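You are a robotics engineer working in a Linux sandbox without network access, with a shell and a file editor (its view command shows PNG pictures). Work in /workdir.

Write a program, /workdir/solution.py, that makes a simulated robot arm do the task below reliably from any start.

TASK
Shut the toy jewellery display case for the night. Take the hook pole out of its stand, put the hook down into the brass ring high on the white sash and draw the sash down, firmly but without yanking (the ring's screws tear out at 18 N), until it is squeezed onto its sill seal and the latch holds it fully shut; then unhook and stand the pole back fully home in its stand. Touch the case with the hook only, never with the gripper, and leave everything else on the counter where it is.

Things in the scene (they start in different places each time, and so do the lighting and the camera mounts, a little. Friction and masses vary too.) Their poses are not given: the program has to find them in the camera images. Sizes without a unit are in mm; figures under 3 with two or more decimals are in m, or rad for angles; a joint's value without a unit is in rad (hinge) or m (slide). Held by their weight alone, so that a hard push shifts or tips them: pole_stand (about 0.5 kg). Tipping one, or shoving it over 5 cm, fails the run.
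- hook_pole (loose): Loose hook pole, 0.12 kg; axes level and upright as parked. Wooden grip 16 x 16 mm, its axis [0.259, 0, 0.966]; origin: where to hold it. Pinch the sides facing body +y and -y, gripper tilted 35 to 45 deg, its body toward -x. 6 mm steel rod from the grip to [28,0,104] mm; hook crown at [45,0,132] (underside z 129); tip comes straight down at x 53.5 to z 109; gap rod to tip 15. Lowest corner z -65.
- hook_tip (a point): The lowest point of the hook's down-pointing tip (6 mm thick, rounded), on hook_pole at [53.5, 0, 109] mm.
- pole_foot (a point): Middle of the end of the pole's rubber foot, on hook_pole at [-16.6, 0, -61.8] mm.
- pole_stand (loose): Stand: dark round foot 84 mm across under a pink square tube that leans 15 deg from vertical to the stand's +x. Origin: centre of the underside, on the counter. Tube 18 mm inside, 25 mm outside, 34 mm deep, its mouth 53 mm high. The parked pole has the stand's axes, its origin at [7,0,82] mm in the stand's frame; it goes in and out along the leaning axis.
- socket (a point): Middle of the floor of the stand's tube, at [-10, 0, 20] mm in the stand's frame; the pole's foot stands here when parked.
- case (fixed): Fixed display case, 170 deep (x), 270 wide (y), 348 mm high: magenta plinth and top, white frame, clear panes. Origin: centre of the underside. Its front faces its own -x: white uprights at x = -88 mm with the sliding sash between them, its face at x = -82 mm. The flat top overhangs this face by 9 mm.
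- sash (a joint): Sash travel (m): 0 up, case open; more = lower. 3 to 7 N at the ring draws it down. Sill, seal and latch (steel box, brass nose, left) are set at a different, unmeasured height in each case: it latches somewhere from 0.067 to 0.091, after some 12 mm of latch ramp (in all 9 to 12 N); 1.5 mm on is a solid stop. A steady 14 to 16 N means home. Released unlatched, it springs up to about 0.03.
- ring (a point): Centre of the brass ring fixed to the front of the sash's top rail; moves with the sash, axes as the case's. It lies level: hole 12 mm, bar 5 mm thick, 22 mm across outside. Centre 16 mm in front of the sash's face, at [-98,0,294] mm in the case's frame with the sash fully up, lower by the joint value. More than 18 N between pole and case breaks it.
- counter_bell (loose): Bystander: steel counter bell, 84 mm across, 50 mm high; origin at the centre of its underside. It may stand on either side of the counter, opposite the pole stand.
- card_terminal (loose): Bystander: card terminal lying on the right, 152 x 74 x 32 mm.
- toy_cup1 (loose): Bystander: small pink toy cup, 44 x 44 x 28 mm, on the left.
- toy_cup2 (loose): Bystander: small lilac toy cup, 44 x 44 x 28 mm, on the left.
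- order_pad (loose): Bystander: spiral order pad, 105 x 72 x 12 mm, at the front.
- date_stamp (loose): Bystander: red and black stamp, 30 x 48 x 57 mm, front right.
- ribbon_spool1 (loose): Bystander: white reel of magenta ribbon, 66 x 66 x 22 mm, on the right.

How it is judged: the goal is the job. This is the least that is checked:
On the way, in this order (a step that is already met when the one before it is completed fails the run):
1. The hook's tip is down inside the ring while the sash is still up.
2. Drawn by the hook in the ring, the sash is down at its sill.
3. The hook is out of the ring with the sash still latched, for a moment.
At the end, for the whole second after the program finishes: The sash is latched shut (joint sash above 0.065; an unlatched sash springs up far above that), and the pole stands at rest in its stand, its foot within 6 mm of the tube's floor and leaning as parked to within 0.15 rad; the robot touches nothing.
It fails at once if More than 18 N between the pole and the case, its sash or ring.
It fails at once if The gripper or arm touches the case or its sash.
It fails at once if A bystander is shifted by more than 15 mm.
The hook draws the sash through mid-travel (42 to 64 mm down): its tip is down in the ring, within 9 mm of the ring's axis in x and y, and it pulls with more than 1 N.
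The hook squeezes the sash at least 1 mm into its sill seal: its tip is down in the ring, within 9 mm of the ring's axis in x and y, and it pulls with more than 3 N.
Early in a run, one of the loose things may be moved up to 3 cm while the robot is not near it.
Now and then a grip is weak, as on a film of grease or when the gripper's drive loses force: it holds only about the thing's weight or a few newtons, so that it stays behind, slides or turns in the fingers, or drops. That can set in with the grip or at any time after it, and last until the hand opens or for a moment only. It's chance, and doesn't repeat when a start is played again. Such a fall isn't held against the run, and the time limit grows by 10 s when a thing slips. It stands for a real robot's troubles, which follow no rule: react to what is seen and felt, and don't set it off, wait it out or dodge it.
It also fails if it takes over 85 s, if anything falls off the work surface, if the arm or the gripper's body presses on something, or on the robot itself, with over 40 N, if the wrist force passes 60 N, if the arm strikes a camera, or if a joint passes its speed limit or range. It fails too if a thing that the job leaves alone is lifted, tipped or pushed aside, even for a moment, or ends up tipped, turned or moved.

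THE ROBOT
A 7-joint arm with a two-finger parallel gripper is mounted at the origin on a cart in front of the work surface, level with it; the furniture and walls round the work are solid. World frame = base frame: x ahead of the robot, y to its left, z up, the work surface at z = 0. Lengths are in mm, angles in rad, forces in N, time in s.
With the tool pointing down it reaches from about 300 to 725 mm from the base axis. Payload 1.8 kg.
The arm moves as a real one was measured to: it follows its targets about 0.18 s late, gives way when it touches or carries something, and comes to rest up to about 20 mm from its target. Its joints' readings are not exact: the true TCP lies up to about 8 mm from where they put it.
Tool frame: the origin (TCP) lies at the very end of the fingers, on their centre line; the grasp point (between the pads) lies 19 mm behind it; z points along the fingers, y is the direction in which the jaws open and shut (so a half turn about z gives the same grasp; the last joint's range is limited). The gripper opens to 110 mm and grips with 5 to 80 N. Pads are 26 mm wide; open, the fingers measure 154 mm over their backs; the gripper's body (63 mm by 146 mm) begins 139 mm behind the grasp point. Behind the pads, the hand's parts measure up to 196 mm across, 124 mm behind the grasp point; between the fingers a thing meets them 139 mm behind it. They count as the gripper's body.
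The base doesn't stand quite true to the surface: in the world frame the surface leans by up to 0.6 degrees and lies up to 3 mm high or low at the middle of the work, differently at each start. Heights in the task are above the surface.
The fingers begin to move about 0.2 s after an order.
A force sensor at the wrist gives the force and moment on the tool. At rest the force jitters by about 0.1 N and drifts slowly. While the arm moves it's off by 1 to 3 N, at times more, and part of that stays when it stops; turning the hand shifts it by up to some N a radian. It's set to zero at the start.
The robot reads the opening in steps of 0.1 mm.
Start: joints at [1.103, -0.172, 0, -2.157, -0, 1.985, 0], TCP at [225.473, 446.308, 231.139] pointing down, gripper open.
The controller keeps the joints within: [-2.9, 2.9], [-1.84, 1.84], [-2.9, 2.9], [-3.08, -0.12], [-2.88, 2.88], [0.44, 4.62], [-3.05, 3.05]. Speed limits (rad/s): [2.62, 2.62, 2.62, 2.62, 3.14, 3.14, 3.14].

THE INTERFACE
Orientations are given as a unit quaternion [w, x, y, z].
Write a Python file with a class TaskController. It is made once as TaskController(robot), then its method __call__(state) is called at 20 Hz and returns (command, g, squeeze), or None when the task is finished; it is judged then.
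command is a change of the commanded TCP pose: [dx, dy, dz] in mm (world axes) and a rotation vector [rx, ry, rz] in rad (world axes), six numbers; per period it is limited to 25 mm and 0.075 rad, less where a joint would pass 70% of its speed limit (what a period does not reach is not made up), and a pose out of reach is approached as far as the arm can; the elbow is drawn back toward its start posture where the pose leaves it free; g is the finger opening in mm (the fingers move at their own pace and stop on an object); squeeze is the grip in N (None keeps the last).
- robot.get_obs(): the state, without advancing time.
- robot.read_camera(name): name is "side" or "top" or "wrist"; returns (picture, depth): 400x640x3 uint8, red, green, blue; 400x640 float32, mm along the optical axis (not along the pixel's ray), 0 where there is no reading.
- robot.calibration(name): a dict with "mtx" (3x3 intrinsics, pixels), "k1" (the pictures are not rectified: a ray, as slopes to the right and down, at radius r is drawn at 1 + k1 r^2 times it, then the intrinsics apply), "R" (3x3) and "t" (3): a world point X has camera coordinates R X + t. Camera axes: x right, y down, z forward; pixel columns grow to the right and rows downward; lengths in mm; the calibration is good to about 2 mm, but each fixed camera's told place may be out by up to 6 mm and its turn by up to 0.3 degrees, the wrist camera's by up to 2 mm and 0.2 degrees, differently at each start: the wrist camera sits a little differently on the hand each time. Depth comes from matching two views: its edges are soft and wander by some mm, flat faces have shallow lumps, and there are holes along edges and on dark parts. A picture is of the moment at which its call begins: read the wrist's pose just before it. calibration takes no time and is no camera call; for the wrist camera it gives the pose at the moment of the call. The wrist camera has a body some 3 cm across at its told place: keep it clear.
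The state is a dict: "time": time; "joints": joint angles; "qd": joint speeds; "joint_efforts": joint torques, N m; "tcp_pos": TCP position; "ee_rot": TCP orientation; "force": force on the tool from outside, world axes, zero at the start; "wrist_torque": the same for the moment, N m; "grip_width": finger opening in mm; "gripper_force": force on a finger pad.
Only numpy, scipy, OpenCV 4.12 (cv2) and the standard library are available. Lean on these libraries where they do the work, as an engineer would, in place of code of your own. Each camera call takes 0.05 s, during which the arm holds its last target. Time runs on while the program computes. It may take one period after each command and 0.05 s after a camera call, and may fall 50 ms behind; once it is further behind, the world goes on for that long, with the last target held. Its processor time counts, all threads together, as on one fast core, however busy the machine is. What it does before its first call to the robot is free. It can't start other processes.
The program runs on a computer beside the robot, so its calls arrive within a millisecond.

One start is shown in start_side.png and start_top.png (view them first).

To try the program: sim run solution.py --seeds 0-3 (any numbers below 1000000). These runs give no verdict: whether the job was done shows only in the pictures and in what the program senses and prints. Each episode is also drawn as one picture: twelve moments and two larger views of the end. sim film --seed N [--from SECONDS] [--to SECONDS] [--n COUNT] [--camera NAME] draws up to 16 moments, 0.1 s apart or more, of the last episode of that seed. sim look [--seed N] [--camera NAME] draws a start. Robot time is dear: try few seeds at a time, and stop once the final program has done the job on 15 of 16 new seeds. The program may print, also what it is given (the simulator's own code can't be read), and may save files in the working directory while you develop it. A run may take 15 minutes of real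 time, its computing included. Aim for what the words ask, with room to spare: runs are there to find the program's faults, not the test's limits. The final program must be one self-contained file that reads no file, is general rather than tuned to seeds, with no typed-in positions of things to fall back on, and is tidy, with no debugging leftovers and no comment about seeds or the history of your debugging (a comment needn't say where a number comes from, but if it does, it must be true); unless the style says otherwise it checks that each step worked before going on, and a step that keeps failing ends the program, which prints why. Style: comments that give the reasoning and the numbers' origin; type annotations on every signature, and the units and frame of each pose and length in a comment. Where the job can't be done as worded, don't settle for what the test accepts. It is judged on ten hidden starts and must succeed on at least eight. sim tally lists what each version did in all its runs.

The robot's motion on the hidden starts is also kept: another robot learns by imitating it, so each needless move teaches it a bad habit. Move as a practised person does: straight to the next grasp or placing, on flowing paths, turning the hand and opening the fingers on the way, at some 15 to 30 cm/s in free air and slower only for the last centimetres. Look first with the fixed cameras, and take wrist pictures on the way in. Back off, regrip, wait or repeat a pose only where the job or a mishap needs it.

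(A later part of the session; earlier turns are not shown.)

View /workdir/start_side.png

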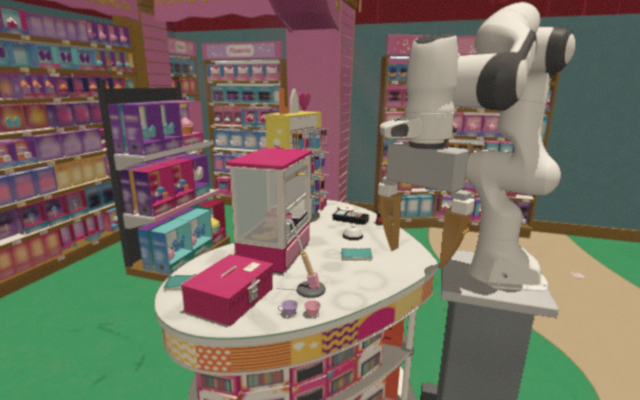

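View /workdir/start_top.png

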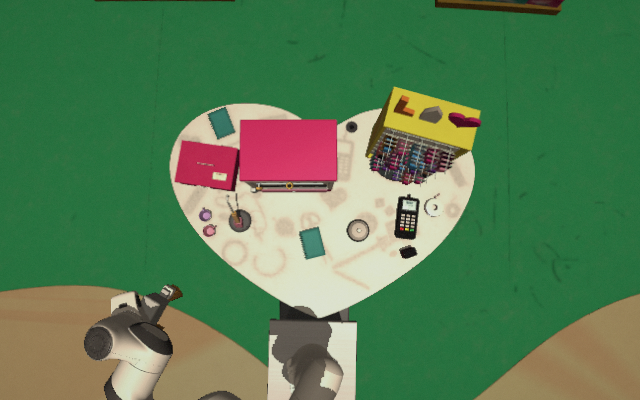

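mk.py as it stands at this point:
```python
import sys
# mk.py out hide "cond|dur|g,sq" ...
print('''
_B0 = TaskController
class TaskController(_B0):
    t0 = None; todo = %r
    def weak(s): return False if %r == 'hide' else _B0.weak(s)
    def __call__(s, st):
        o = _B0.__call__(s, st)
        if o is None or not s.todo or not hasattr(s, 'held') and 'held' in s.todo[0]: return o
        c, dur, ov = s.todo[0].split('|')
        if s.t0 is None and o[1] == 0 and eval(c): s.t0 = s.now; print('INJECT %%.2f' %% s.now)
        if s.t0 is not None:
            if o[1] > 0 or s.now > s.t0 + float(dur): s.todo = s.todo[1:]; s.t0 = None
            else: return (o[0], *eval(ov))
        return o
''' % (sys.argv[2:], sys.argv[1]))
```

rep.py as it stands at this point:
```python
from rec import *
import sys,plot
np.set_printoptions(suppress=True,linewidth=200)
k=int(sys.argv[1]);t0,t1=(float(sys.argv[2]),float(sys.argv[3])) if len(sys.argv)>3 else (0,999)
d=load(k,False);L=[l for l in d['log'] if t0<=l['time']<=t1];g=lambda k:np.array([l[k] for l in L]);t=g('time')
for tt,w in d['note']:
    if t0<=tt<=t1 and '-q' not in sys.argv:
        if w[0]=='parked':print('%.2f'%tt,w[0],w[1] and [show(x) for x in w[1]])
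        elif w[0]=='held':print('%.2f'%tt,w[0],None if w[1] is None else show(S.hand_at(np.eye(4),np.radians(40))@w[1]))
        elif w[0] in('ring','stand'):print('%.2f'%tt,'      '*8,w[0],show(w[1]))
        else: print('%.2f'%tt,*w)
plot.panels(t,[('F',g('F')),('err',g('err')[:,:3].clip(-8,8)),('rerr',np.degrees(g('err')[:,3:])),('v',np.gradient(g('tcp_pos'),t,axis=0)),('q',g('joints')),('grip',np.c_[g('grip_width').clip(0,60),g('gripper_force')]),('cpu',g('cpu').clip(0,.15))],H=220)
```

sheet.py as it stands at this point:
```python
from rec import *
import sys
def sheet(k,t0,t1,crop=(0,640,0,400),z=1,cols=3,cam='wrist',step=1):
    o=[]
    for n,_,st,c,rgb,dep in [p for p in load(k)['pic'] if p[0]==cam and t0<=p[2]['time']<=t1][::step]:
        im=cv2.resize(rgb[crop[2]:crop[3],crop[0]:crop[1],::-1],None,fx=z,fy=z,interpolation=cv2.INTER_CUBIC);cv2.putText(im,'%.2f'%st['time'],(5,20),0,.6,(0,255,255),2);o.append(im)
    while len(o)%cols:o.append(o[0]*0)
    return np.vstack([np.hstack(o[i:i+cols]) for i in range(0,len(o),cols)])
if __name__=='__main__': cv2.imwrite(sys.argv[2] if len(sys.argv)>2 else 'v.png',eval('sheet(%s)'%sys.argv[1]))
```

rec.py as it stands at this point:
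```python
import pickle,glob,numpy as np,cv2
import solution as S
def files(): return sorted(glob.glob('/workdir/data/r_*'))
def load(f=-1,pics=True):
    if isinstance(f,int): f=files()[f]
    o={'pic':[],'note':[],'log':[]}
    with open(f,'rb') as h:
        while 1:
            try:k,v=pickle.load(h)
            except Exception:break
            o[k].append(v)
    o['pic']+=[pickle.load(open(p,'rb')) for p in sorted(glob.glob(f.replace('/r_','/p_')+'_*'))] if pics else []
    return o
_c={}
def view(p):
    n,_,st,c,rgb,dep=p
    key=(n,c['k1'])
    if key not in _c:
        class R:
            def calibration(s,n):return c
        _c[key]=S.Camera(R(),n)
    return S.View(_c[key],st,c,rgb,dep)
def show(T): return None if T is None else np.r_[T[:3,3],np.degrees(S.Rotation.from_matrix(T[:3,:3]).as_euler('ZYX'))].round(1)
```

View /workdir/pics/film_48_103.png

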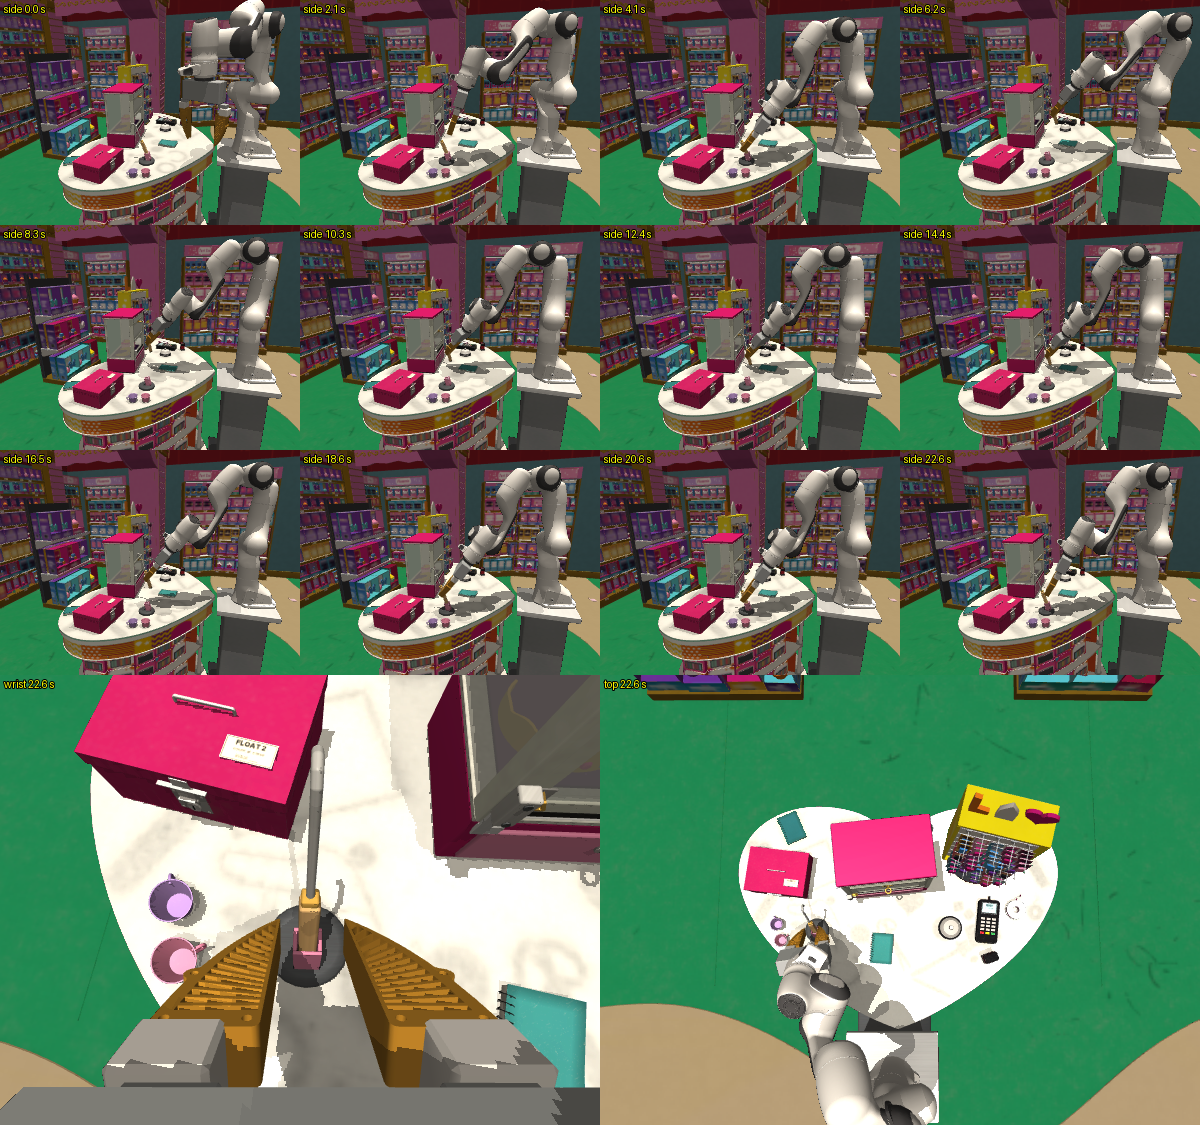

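```bash
cd /workdir && sim run solution.py --seeds 104-109 | grep -v -E "drawn|printed:"
```

```text
seed 104: ran (20.85 s, 0.25 s of it while the program computed)
  peaks (forces smoothed over 0.04 s; joint_speed as a share of its limit): {'wrist_N': 12.52, 'joint_speed': 0.46}
    13.1 s: the sash is home, 88 mm down, under 14.0 N
    19.6 s: done: the sash is latched and the pole is in its stand, 0.4 mm from fully home
seed 105: ran (21.72 s, 0.28 s of it while the program computed)
  peaks (forces smoothed over 0.04 s; joint_speed as a share of its limit): {'wrist_N': 12.84, 'joint_speed': 0.64}
    13.9 s: the sash is home, 81 mm down, under 14.0 N
    20.4 s: done: the sash is latched and the pole is in its stand, 0.1 mm from fully home
seed 106: ran (20.19 s, 0.39 s of it while the program computed)
  peaks (forces smoothed over 0.04 s; joint_speed as a share of its limit): {'wrist_N': 12.59, 'joint_speed': 0.41}
    12.6 s: the sash is home, 83 mm down, under 13.9 N
    18.9 s: done: the sash is latched and the pole is in its stand, 0.6 mm from fully home
seed 107: ran (22.44 s, 0.29 s of it while the program computed)
  peaks (forces smoothed over 0.04 s; joint_speed as a share of its limit): {'wrist_N': 12.43, 'joint_speed': 0.63}
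    14.4 s: the sash is home, 86 mm down, under 14.0 N
    21.1 s: done: the sash is latched and the pole is in its stand, 0.1 mm from fully home
seed 108: ran (22.19 s, 0.19 s of it while the program computed)
  peaks (forces smoothed over 0.04 s; joint_speed as a share of its limit): {'wrist_N': 13.25, 'joint_speed': 0.62}
    14.3 s: the sash is home, 84 mm down, under 14.0 N
    20.9 s: done: the sash is latched and the pole is in its stand, 0.2 mm from fully home
seed 109: ran (20.39 s, 0.24 s of it while the program computed)
  peaks (forces smoothed over 0.04 s; joint_speed as a share of its limit): {'wrist_N': 12.57, 'joint_speed': 0.53}
    12.7 s: the sash is home, 87 mm down, under 14.1 N
    19.1 s: done: the sash is latched and the pole is in its stand, 0.1 mm from fully home
6 run
```

```bash
cd /workdir && sim run solution.py --seeds 110-115 | grep -v -E "printed:"
```

```text
seed 110: ran (20.54 s, 0.29 s of it while the program computed)
  peaks (forces smoothed over 0.04 s; joint_speed as a share of its limit): {'wrist_N': 13.06, 'joint_speed': 0.46}
    12.7 s: the sash is home, 75 mm down, under 13.9 N
    19.2 s: done: the sash is latched and the pole is in its stand, 0.2 mm from fully home
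seed 111: ran (21.37 s, 0.32 s of it while the program computed)
  peaks (forces smoothed over 0.04 s; joint_speed as a share of its limit): {'wrist_N': 12.62, 'joint_speed': 0.63}
    13.1 s: the sash is home, 77 mm down, under 14.0 N
    20.1 s: done: the sash is latched and the pole is in its stand, 0.0 mm from fully home
seed 112: ran (20.24 s, 0.19 s of it while the program computed)
  peaks (forces smoothed over 0.04 s; joint_speed as a share of its limit): {'wrist_N': 13.32, 'joint_speed': 0.58}
    12.2 s: the sash is home, 71 mm down, under 13.9 N
    18.9 s: done: the sash is latched and the pole is in its stand, 0.7 mm from fully home
seed 113: ran (20.63 s, 0.38 s of it while the program computed)
  peaks (forces smoothed over 0.04 s; joint_speed as a share of its limit): {'wrist_N': 12.12, 'joint_speed': 0.58}
    13.2 s: the sash is home, 72 mm down, under 14.1 N
    19.3 s: done: the sash is latched and the pole is in its stand, 0.9 mm from fully home
seed 114: ran (20.19 s, 0.19 s of it while the program computed)
  peaks (forces smoothed over 0.04 s; joint_speed as a share of its limit): {'wrist_N': 12.74, 'joint_speed': 0.42}
    12.9 s: the sash is home, 88 mm down, under 13.9 N
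    18.9 s: done: the sash is latched and the pole is in its stand, 0.6 mm from fully home
seed 115: ran (41.39 s, 0.24 s of it while the program computed)
  peaks (forces smoothed over 0.04 s; joint_speed as a share of its limit): {'wrist_N': 13.96, 'joint_speed': 0.5}
    9.7 s: the grip went weak on the pull
    19.3 s: the sash is home, 75 mm down, under 14.0 N
    23.7 s: the foot met the tube's rim
    25.5 s: the foot met the tube's rim
    27.1 s: the foot met the tube's rim
    28.7 s: the foot met the tube's rim
    30.2 s: the foot met the tube's rim
    31.6 s: the foot met the tube's rim
    33.1 s: the foot met the tube's rim
    34.6 s: the foot met the tube's rim
    36.3 s: the foot met the tube's rim
    40.1 s: done: the sash is latched and the pole is in its stand, 1.1 mm from fully home
seed 110 drawn, picture: /workdir/pics/film_60_110.png
seed 111 drawn, picture: /workdir/pics/film_60_111.png
seed 112 drawn, picture: /workdir/pics/film_60_112.png
seed 113 drawn, picture: /workdir/pics/film_60_113.png
seed 114 drawn, picture: /workdir/pics/film_60_114.png
seed 115 drawn, picture: /workdir/pics/film_60_115.png
6 run
```

```bash
cd /workdir && sim film --seed 115 --from 9.5 --to 39 --n 16 --camera wrist; cp solution.py sol_v14.py; python mk.py show "s.arm.pulling and s.now>9.6|99|15.85,5" > injD.py; cat solution.py injD.py devtail.py > devB.py; cp pics/film_60_115.png keep115.png
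```

```text
picture: /workdir/pics/part_4_115.png
```

View /workdir/pics/part_4_115.png

```bash
cd /workdir && sim run devB.py --seeds 115; OMP_NUM_THREADS=1 python rep.py -1 20 45 | grep -E "held|stand" | cut -c1-130 | head -70
```

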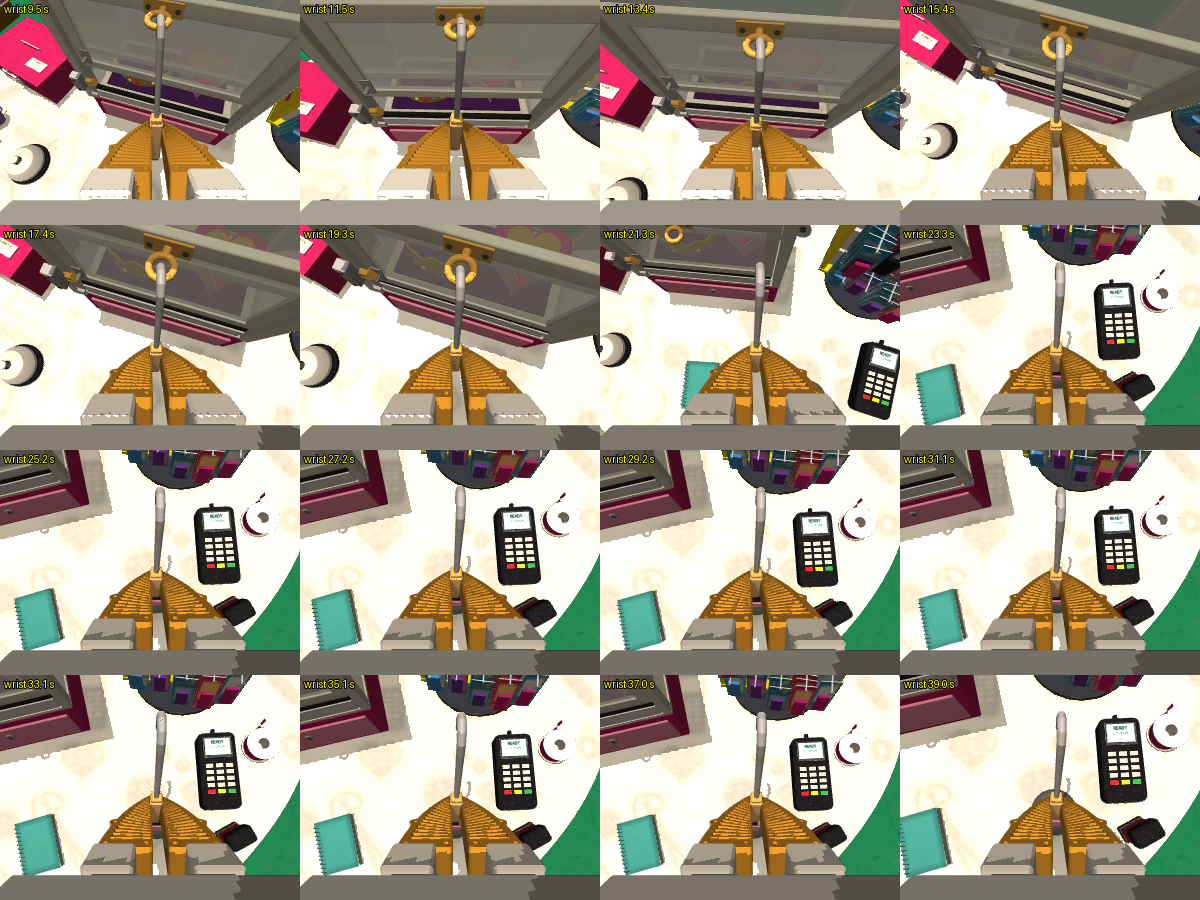

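```text
seed 115: ran (26.58 s, 0.43 s of it while the program computed)
  peaks (forces smoothed over 0.04 s; joint_speed as a share of its limit): {'wrist_N': 13.97, 'joint_speed': 0.49}
  printed:
    /workdir/data/r_1799223709070_4626.pkl
       5.42 grasped tip [ -95.  -255.7 -104.2] foot [-2.  -1.8  0.3] F [-0.   0.2 -1.5] grasp@ [ 0.  -0.1 -0.6] tcp/case [-264.7 -236.3   65.2]
       8.53 over ring tip [ 0.3 -0.2 13.1] foot [ 62.9 230.  123.1] F [0. 0. 0.] grasp@ [ 0.2 -0.5 -0.6] tcp/case [-136.9  -16.3  169. ]
    INJECT 9.62
    9.7 s: the grip went weak on the pull
       9.68 recover tip [  1.5  -0.7 -19.4] foot [ 74.1 233.8  88.3] F [0.6 0.6 4.1] grasp@ [ 0.1 -0.6 -0.5] tcp/case [-134.3  -14.5  133.1]
       9.93 regrip tip [  1.7  -0.4 -17. ] foot [ 74.7 234.3  85.2] F [ 0.4 -0.5  1.3] grasp@ [ 0.1 -0.5 -0.7] tcp/case [-134.4  -14.2  129.7]
       11.78 open tip [  7.3   0.5 -12. ] foot [119.4 267.2  90.5] F [-0.5 -0.4 -0.2] grasp@ [-0.3 -0.3  0.1] tcp/case [-100.    -0.6  127.1]
       12.12 free [-109.2    0.6  137.3    3.5  -18.2   -0.4] 
       12.43 free [-104.1   -1.9  137.3    4.8  -20.3   -1.3] 
       12.47 close tip [  6.7   1.4 -16.2] foot [134.4 267.6  88.5] F [-0.   0.1  2.2] grasp@ [-4.4 -0.5  4.5] tcp/case [-95.6  -1.9 125.1]
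       15.28 over ring tip [  0.5   0.2 -14.2] foot [ 72.6 234.5  87. ] F [ 0.2 -0.5  0.3] grasp@ [-3.9 -0.8  0.3] tcp/case [-143.4  -15.5  131.1]
    18.9 s: the sash is home, 75 mm down, under 14.1 N
       19.18 home tip [  2.6   0.3 -17.1] foot [ 88.8 231.   35.8] F [-2.   0.7  9.1] grasp@ [-4.  -0.9  0.3] tcp/case [-141.6  -18.7   77.3]
       19.18 lower tip [  2.6   0.3 -17.1] foot [ 88.8 231.   35.8] F [-2.   0.7  9.1] grasp@ [-4.  -0.9  0.3] tcp/case [-141.6  -18.7   77.3]
       24.33 stopped tip [-110.4 -260.5  -34.4] foot [ 1.1  0.5 -0.1] F [-1.3  1.4  4.9] grasp@ [-4.1 -0.8  0.3] tcp/case [-283.5 -239.3   64.7]
       24.33 open tip [-110.4 -260.5  -34.4] foot [ 1.1  0.5 -0.1] F [-1.3  1.4  4.9] grasp@ [-4.1 -0.8  0.3] tcp/case [-283.5 -239.3   64.7]
    25.3 s: done: the sash is latched and the pole is in its stand, 1.3 mm from fully home
seed 115 drawn, picture: /workdir/pics/film_61_115.png
1 run
20.13 held [  3.9   0.6  -0.3   0.  -15.6  -0. ]
20.43 held [  4.1   0.7  -0.3   0.  -15.7  -0. ]
20.73 held [  3.9   0.9  -0.3   0.  -15.6   0.1]
21.03 held [  4.    0.8  -0.3   0.  -15.7   0.1]
21.33 held [  3.9   1.   -0.2   0.  -15.6   0.1]
21.63 held [  3.9   0.7  -0.2   0.  -15.6  -0. ]
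21.83 held [  4.    0.6  -0.3   0.  -15.7  -0. ]
21.83                                                  stand [ 465.6 -206.8    3.8   -6.9    0.     0. ]
22.03 held [  4.    1.   -0.2   0.  -15.6   0. ]
22.03                                                  stand None
22.23 held [  4.    0.9  -0.2   0.  -15.6   0.1]
22.23                                                  stand None
22.43 held [  3.9   0.7  -0.1   0.  -15.6   0.1]
22.43                                                  stand [ 465.5 -206.     3.8   -6.9    0.     0. ]
22.63 held [  4.1   0.7  -0.3   0.  -15.7   0. ]
22.63                                                  stand [ 465.3 -205.8    3.8   -6.9    0.     0. ]
22.83 held [  4.1   0.8  -0.1   0.  -15.7   0. ]
22.83                                                  stand None
23.13 held [  4.1   0.7  -0.1   0.  -15.6  -0. ]
23.43 held [  3.8   0.8  -0.3   0.  -15.5   0.1]
23.73 held [  4.2   0.7  -0.3   0.  -15.8  -0.1]
24.03 held [  4.1   1.1  -0.3   0.  -15.7   0.1]
24.33 held [  4.    0.8  -0.3   0.  -15.6   0.1]
```

```bash
cd /workdir && OMP_NUM_THREADS=1 python - <<'EOF'
from sheet import *
c=(290,370,230,370)
cv2.imwrite('v2.png',np.vstack([sheet(-1,21.2,22.9,cols=8,crop=c,z=2.8)[:392],sheet(14,15.8,17.4,cols=8,crop=c,z=2.8)[:392]]))
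np.set_printoptions(suppress=True,linewidth=200)
for k in (-1,23,17,18,39,14,9):
    d=load(k,False);print(k)
    h=None;st=None;L=d['log']
    S_=[w[1] for t,w in d['note'] if w[0]=='stand' and w[1] is not None]
    if not S_:continue
    for t,w in d['note']:
        if w[0]=='held' and w[1] is not None:h=w[1]
        if w[0]=='stand':
            l=min(L,key=lambda l:abs(l['time']-t));print('   %.2f'%t,S.local(S_[-1]@S.TUBE,S.place(S.tcp_pose(l)@h,S.FOOT)).round(1),None if w[1] is None else S.local(S_[-1],w[1][:3,3])[:2].round(1))
    print('  ',[w for t,w in d['note'] if w[0]=='stopped'][-1:])
EOF
```

View /workdir/v2.png

```text
-1
   21.83 [ 1.   3.2 69.5] [ 0.5 -1. ]
   22.03 [ 2.1  5.2 54.7] None
   22.23 [ 0.8  2.5 46.4] None
   22.43 [ 0.5 -1.8 46.2] [ 0.2 -0.2]
   22.63 [-0.2 -0.7 40.3] [0. 0.]
   22.83 [ 0.1  0.2 35.4] None
   [('stopped', 'tip', array([-110.39189554, -260.46014572,  -34.36107362]), 'foot', array([ 1.06570835,  0.48645321, -0.14678459]), 'F', array([-1.34532252,  1.37646681,  4.90019282]), 'grasp@', array([-4.05474779, -0.84656528,  0.3104627 ]), 'tcp/case', array([-283.49971953, -239.32730136,   64.70637101]))]
23
   24.19 [ 1.8 11.6 74.3] None
   24.39 [ 2.6  3.2 63.6] [0.2 0. ]
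   24.59 [ 0.7  7.6 51. ] [ 0.5 -0.8]
   24.79 [-0.5  2.9 48.1] None
   24.99 [ 0.7 -3.9 43.7] [-0.  -0.2]
   25.19 [-0.9 -0.7 38.1] [0. 0.]
   25.39 [ 0.1  0.8 34.7] None
   [('stopped', 'tip', array([ -90.03002716, -253.58097177,  -36.76416814]), 'foot', array([-0.05401898,  0.39492023, -0.27869738]), 'F', array([-0.19244418,  0.22735375,  3.66314981]), 'grasp@', array([-7.79601378, -0.91538579,  4.90974474]), 'tcp/case', array([-224.72954677, -261.47742114,   70.15291049]))]
17
   21.21 [ 1.2 -4.8 75.5] None
   21.41 [-1.6 -0.4 62.2] [ 0.7 -0.8]
   21.61 [ 1.   0.4 51.1] [ 0.5 -0.5]
   21.81 [ 1.8 -1.2 46.9] [ 0.2 -0.5]
   22.01 [ 1.3 -1.2 44.3] [-0.  -0.2]
   22.21 [ 0.  -0.9 38.8] [0. 0.]
   22.41 [ 0.4 -0.5 34.5] None
   [('stopped', array([-0.36289082,  0.67286559,  0.00903795]), array([-1.49500665, -0.29819798,  4.22992792]))]
18
   32.21 [ 3.7  4.  73.3] None
   32.41 [ 4.7  4.6 59.6] None
   32.61 [ 3.5  7.  50.1] [ 0.5 -1.3]
   32.81 [ 3.9  4.2 48.5] None
   33.01 [ 0.8  0.1 41.6] None
   33.21 [ 0.5 -0.4 36.6] [0. 0.]
   33.41 [ 0.9 -0.1 33.9] None
   [('stopped', array([ 1.34298337, -0.19002365, -0.85614528]), array([0.1080184 , 0.91606066, 4.3063148 ]))]
39
   33.53 [ 0.8  5.  71.5] [ 0.5 -1.5]
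   33.73 [ 0.3 -1.3 59.9] None
   33.93 [ 0.6  1.9 49.7] None
   34.13 [ 1.2 -1.9 46.8] None
   34.33 [ 0.9 -1.  41.5] [ 0.  -0.2]
   34.53 [ 0.1  1.4 37.7] None
   34.73 [ 1.1  1.2 32.6] [0. 0.]
   [('stopped', 'tip', array([ -67.61305395, -290.46411984,  -37.43449823]), 'foot', array([ 0.57273183,  0.39290838, -0.57834653]), 'F', array([-0.51448561,  0.6200344 ,  3.46692844]), 'grasp@', array([-4.37272219, -0.57896708,  7.58263497]), 'tcp/case', array([-188.90426297, -305.07375877,   71.38410454]))]
14
   16.24 [ 0.  -2.2 63.7] [-0.2 -1.2]
   16.44 [ 2.5  0.2 54.8] [-0.2 -0.9]
   16.64 [-0.5 -1.3 46.9] [-0.2 -0.5]
   16.84 [-0.9 -4.2 42.6] [-0.2 -0.2]
   17.04 [ 0.3  0.  38.9] [-0.  -0.2]
   17.24 [-0.8 -1.2 34.2] [0. 0.]
   [('stopped', array([0.63498281, 0.03832354, 1.02794095]), array([-1.92793189,  1.19188773,  4.19123915]))]
9
   15.05 [ 1.3  5.7 73.9] [ 0.  -0.9]
   15.25 [-0.  -2.5 62.4] [-0.5 -0.9]
   15.45 [ 0.3  1.1 52.3] [-0.2 -0.9]
   15.65 [-1.5 -1.7 46. ] [-0.2 -0.5]
   15.85 [ 0.3 -1.3 43.4] [-0.2 -0.2]
   16.05 [-0.2  1.2 37.8] [-0.2  0. ]
   16.25 [-0.5 -0.5 33.8] [0. 0.]
   [('stopped', array([0.95280374, 0.26253624, 0.56543891]), array([-1.14504264,  1.34635443,  4.62776476]))]
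```

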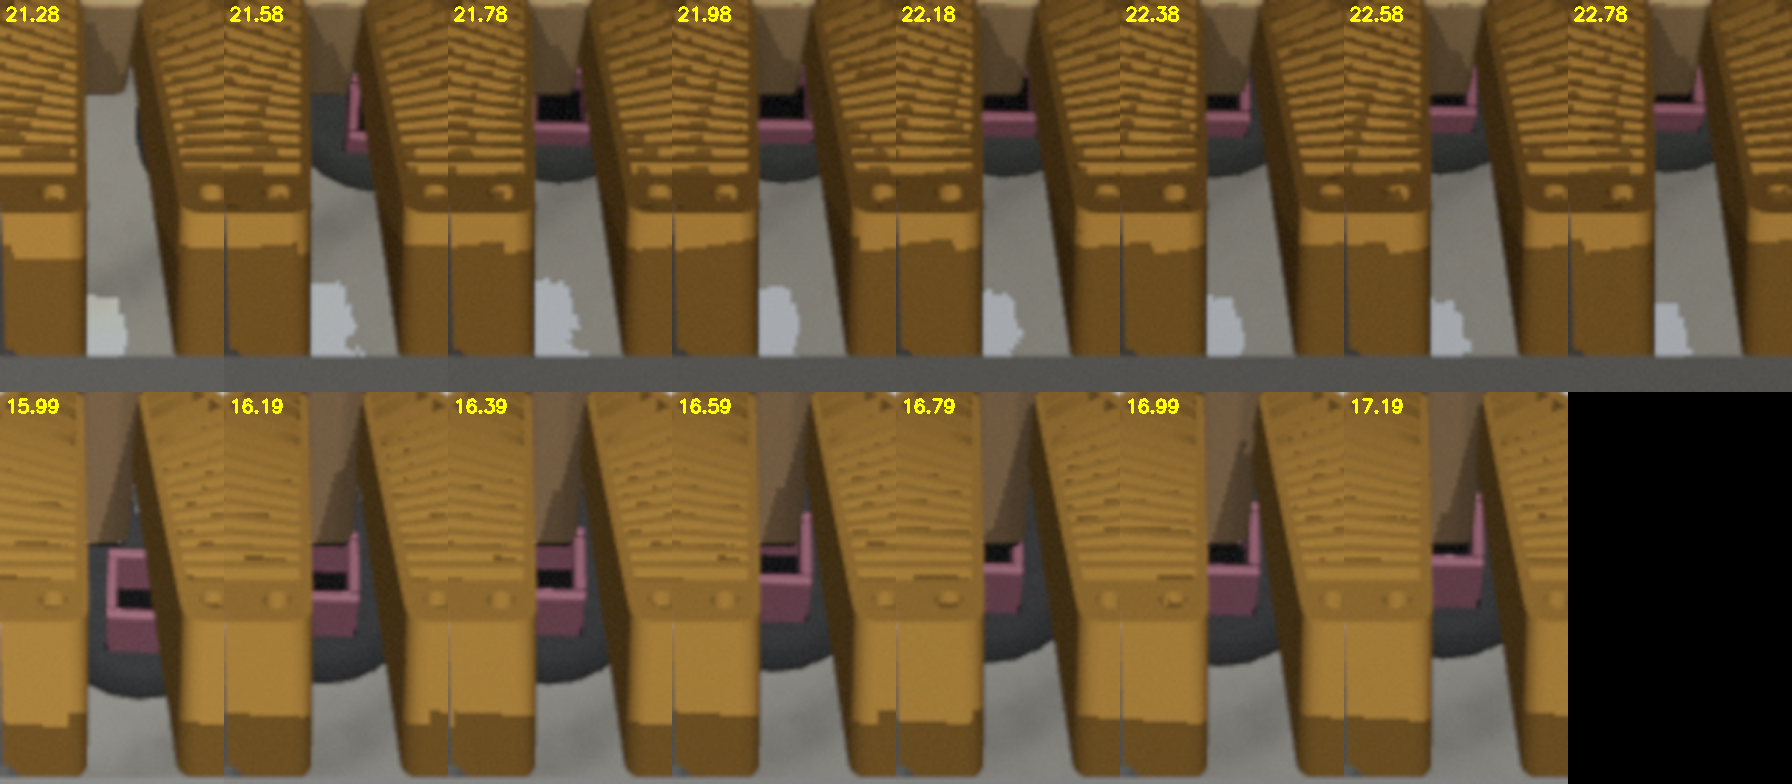

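```bash
cd /workdir && cmp solution.py sol_v14.py && echo unchanged; cp keep115.png pics/keep115.png; OMP_NUM_THREADS=1 python - <<'EOF'
from rec import *
import glob
np.set_printoptions(suppress=True,linewidth=200)
m=cv2.minAreaRect;R=[]
def f(p):
    r=m(p);R.append(sorted(r[1]));return r
cv2.minAreaRect=f
for k in range(2,16):S.find_case(view(load(k)['pic'][0]))
print('roof',np.mean(R,0).round(),np.std(R,0).round(1))
Z=[]
for k in (2,4,6,14):
    d=load(k);t,p=[(t,w[1][0]) for t,w in d['note'] if w[0]=='parked' and w[1]][-1];v=view([q for q in d['pic'] if q[0]=='wrist'][-1])
    st=S.pose((*p[:2,3],p[2,3]-82),S.heading(p))@S.pose((-9.5,0,0));P=S.local(st,v.cloud(st,(-80,-80,-10),(80,80,30)));r=np.hypot(P[:,0],P[:,1])
    Z.append(np.median(P[(r>24)&(r<34),2])-np.median(P[r>55,2]))
print('disc',np.round(Z,1))
T=[]
for s in range(100,116):
    fs='keep115.png' if s==115 else sorted(glob.glob('pics/film_*_%d.png'%s))[-1];im=cv2.imread(fs)[675:];a=cv2.resize(im[:,:600],(300,230),interpolation=cv2.INTER_AREA);b=cv2.resize(im[100:360,720:1080],(318,230));x=np.hstack([a,b]);cv2.putText(x,str(s),(250,220),0,.6,(0,255,255),2);T.append(x)
T+= [T[0]*0]*2
cv2.imwrite('v.png',np.vstack([np.hstack(T[i:i+3]) for i in range(0,18,3)]))
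EOF
sim tally | tail -32 | cut -c1-170
```

View /workdir/v.png

```text
unchanged
roof [181. 280.] [0.9 1.2]
disc [14.8 14.8 15.1 15. ]
versions 1-20: 34 runs
version 21, devA.py: 1 runs, on seeds 10; peak wrist force 4 N, highest fall 74 mm, largest shift of a thing to be left alone 0 mm
version 22, devB.py: 1 runs, on seeds 8; peak wrist force 2 N, highest fall 111 mm, largest shift of a thing to be left alone 8 mm
version 23, devA.py: 1 runs, on seeds 10; peak wrist force 4 N, highest fall 54 mm, largest shift of a thing to be left alone 0 mm
version 24, devB.py: 1 runs, on seeds 8; peak wrist force 20 N, highest fall 113 mm, largest shift of a thing to be left alone 0 mm
version 25, devA.py: 1 runs, on seeds 3; peak wrist force 4 N, highest fall 120 mm, largest shift of a thing to be left alone 13 mm
version 26, devB.py: 1 runs, on seeds 8; peak wrist force 32 N, highest fall 103 mm, largest shift of a thing to be left alone 0 mm
version 27, devA.py: 1 runs, on seeds 3; peak wrist force 17 N, highest fall 107 mm, largest shift of a thing to be left alone 30 mm
version 28, devB.py: 1 runs, on seeds 8; peak wrist force 15 N, highest fall 102 mm, largest shift of a thing to be left alone 12 mm
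version 29, devB.py: 1 runs, on seeds 12; peak wrist force 14 N, highest fall 1 mm, largest shift of a thing to be left alone 0 mm
version 30, devA.py: 1 runs, on seeds 4; peak wrist force 13 N, highest fall 29 mm, largest shift of a thing to be left alone 0 mm
version 31, solution.py as it stands: 16 runs, on seeds 100-115; peak wrist force 14 N, highest fall 1 mm, largest shift of a thing to be left alone 0 mm
version 32, devB.py: 1 runs, on seeds 115; peak wrist force 14 N, highest fall 1 mm, largest shift of a thing to be left alone 0 mm
```

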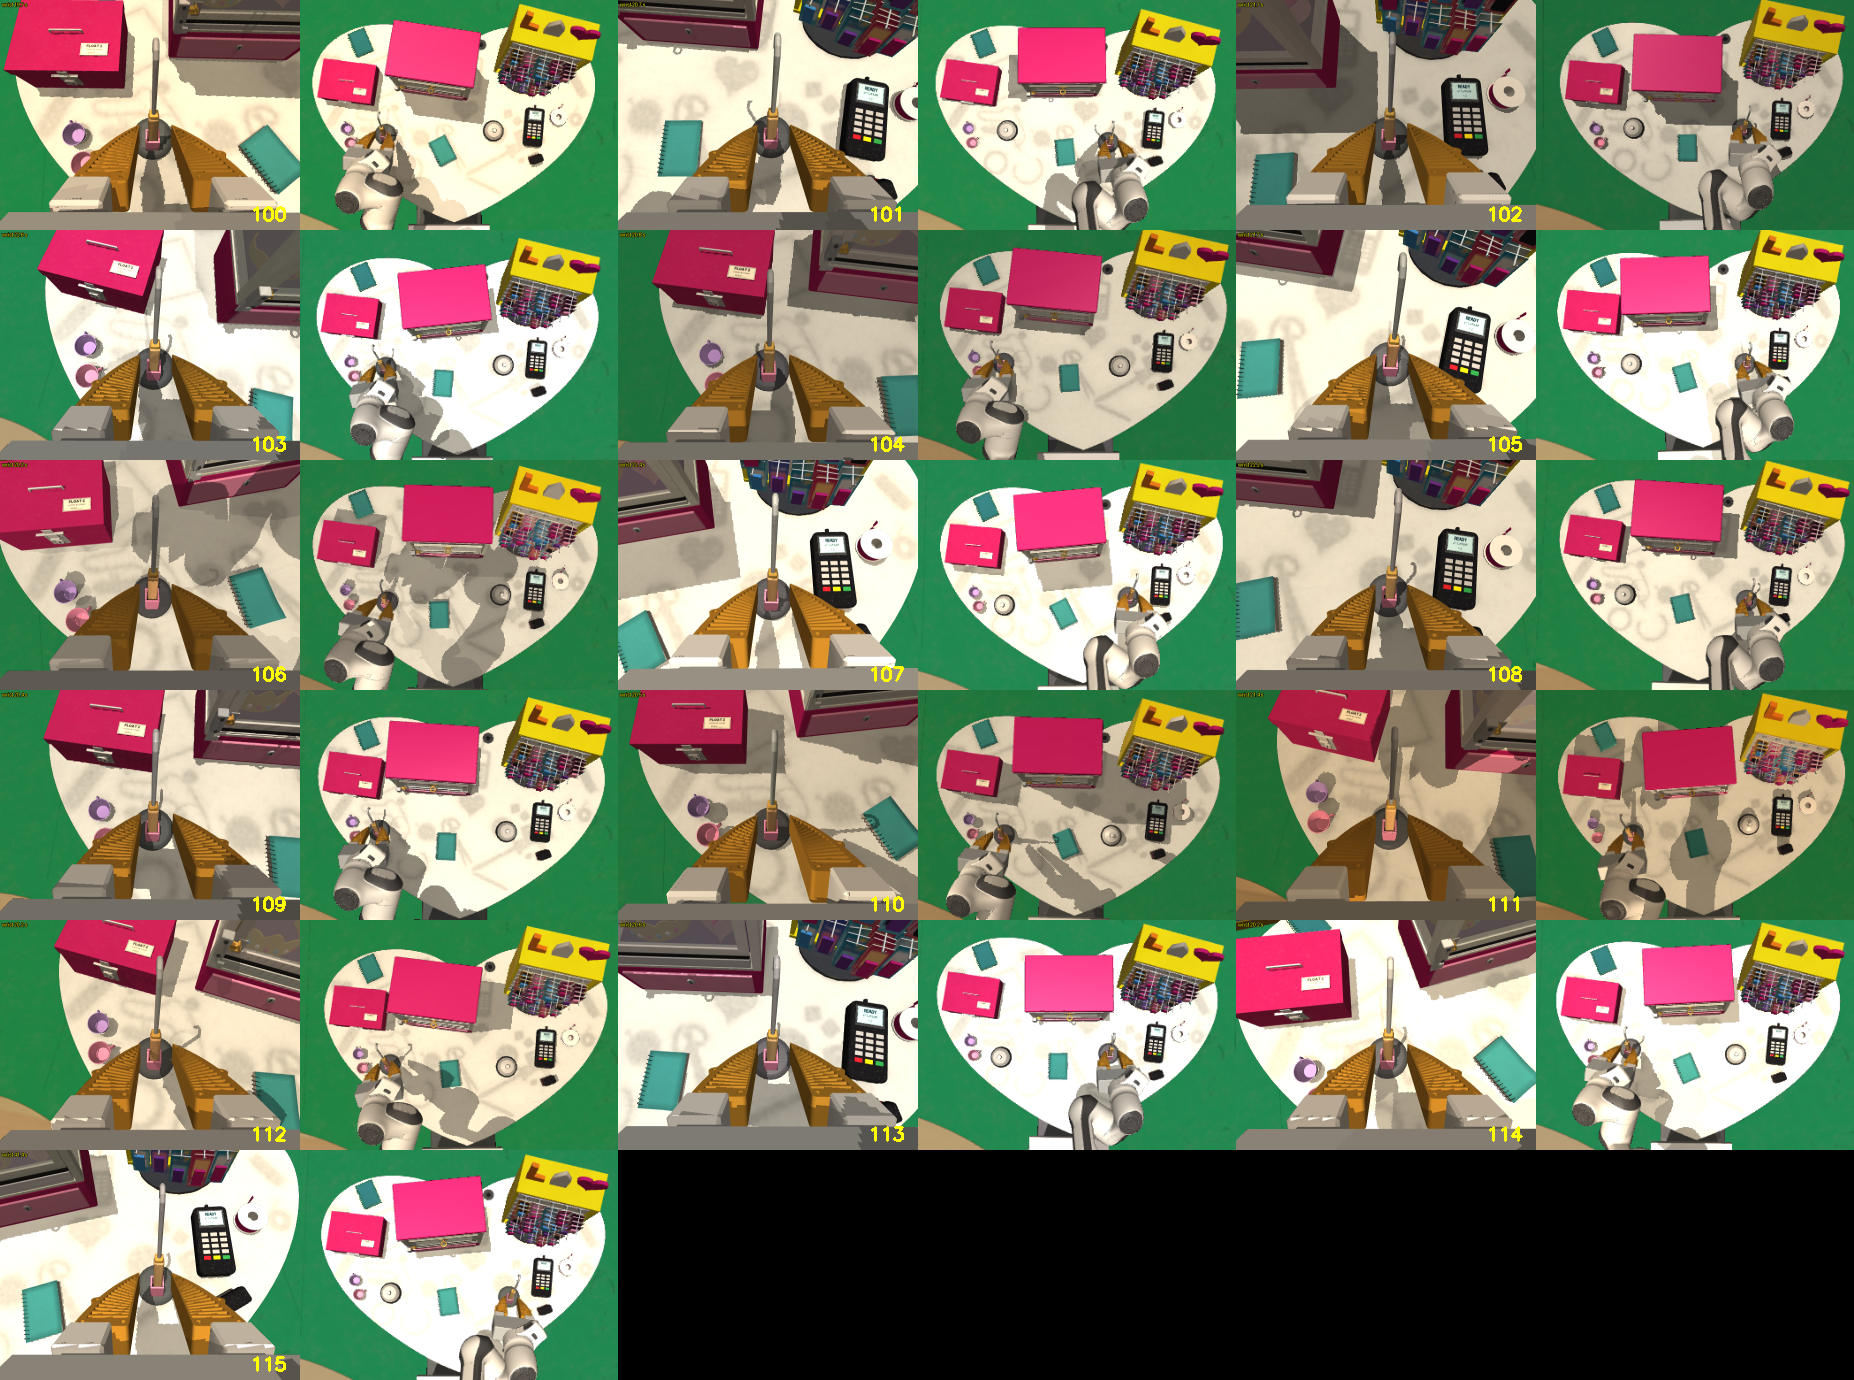

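```bash
cd /workdir && OMP_NUM_THREADS=1 python - <<'EOF'
from rec import *
np.set_printoptions(suppress=True,linewidth=200)
for k in (34,36,37):
    d=load(k);case=S.find_case(view(d['pic'][0]));N=[(round(t,1),w[0]) for t,w in d['note'] if w[0] in('fetch','lay','stand up','close')];print(k,N)
    out=[]
    for p in d['pic']:
        v=view(p);m=cv2.inRange(v.hsv,(78,90,40),(100,255,255))>0
        P=S.local(case,v.cloud(case,(-400,-140,0),(-150,140,25),m))
        if len(P)>300:
            (cx,cy),(a,b),ang=cv2.minAreaRect(P[:,:2].astype(np.float32))
            if max(a,b)>95 and min(a,b)>60: out.append('%.1f:(%.0f,%.0f,%.0f°)'%(p[2]['time'],cx,cy,(ang+(90 if a<b else 0))%180))
    print('  ',' '.join(out))
EOF
sim tally | head -3; ls data/r_* | wc -l
```

```text
34 [(7.6, 'lay'), (13.6, 'fetch'), (19.8, 'lay'), (27.2, 'close'), (31.9, 'fetch')]
   0.0:(-262,-0,27°) 2.3:(-254,0,27°) 2.6:(-257,-0,28°) 3.2:(-259,0,28°) 3.5:(-261,2,27°) 3.8:(-261,3,27°) 4.1:(-261,4,27°) 4.4:(-261,5,27°) 5.0:(-261,5,27°) 5.2:(-261,5,27°) 5.4:(-261,6,27°) 5.6:(-261,5,27°) 5.8:(-261,5,28°) 6.1:(-260,3,26°) 6.4:(-261,1,28°) 13.5:(-266,4,31°) 16.2:(-265,4,31°) 25.0:(-267,7,31°) 30.3:(-272,2,31°) 30.6:(-272,2,31°) 30.9:(-272,2,31°) 31.1:(-272,2,31°) 31.8:(-272,2,31°) 31.8:(-272,2,31°) 31.9:(-272,2,31°) 34.5:(-269,5,31°)
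36 [(8.1, 'fetch'), (13.0, 'lay'), (22.2, 'stand up'), (31.9, 'close')]
   0.0:(-262,-0,27°) 2.1:(-254,0,27°) 2.4:(-257,-0,27°) 3.0:(-260,1,28°) 3.3:(-262,2,27°) 3.6:(-261,3,27°) 3.9:(-261,4,28°) 4.2:(-261,5,26°) 4.9:(-261,6,27°) 5.1:(-261,6,27°) 5.3:(-261,6,28°) 5.5:(-260,6,27°) 5.7:(-261,5,27°) 6.0:(-261,3,26°) 6.3:(-260,2,27°) 9.5:(-275,12,38°) 19.5:(-277,11,39°) 41.8:(-285,13,38°) 42.0:(-285,13,40°) 42.2:(-285,14,40°) 42.4:(-285,15,39°) 42.6:(-285,15,39°) 42.8:(-285,15,39°) 43.0:(-285,16,39°) 43.3:(-285,16,39°) 43.6:(-284,17,39°) 43.9:(-285,15,39°) 44.1:(-285,15,39°) 44.3:(-285,14,39°) 44.5:(-285,16,38°) 44.8:(-284,16,39°) 45.1:(-285,17,39°) 45.4:(-284,17,38°) 45.7:(-284,16,39°) 46.0:(-283,17,39°) 47.4:(-285,15,39°)
37 [(6.9, 'fetch'), (16.9, 'lay'), (25.2, 'stand up'), (35.0, 'close')]
   0.2:(-283,-30,174°) 0.9:(-268,-29,175°) 1.2:(-269,-29,176°) 1.5:(-270,-30,174°) 1.8:(-271,-32,176°) 2.1:(-272,-32,175°) 2.4:(-273,-30,176°) 2.7:(-274,-29,176°) 3.0:(-275,-29,176°) 3.7:(-275,-28,176°) 3.9:(-276,-31,176°) 4.1:(-275,-29,176°) 4.3:(-275,-29,176°) 4.5:(-276,-30,176°) 4.8:(-275,-31,176°) 5.1:(-275,-32,175°) 8.4:(-285,-24,177°) 22.3:(-285,-25,177°) 45.9:(-290,-29,176°) 46.1:(-290,-28,176°) 46.3:(-291,-27,177°) 46.5:(-291,-27,177°) 46.7:(-290,-28,177°) 46.9:(-291,-28,176°) 47.1:(-291,-29,176°) 47.4:(-290,-28,177°) 47.7:(-290,-29,177°) 48.0:(-290,-28,177°) 48.3:(-290,-26,177°) 48.6:(-290,-27,177°) 49.5:(-291,-28,177°)
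versions 1-20: 34 runs
version 21, devA.py: 1 runs, on seeds 10; peak wrist force 4 N, highest fall 74 mm, largest shift of a thing to be left alone 0 mm
version 22, devB.py: 1 runs, on seeds 8; peak wrist force 2 N, highest fall 111 mm, largest shift of a thing to be left alone 8 mm
41
```

```bash
cd /workdir && cmp solution.py sol_v14.py && rm -rf data && sim tally | grep "as it stands" && grep -n -i -E "seed|debug|open\(|pickle" solution.py; wc -l solution.py
```

```text
version 31, solution.py as it stands: 16 runs, on seeds 100-115; peak wrist force 14 N, highest fall 1 mm, largest shift of a thing to be left alone 0 mm
1356 solution.py
```

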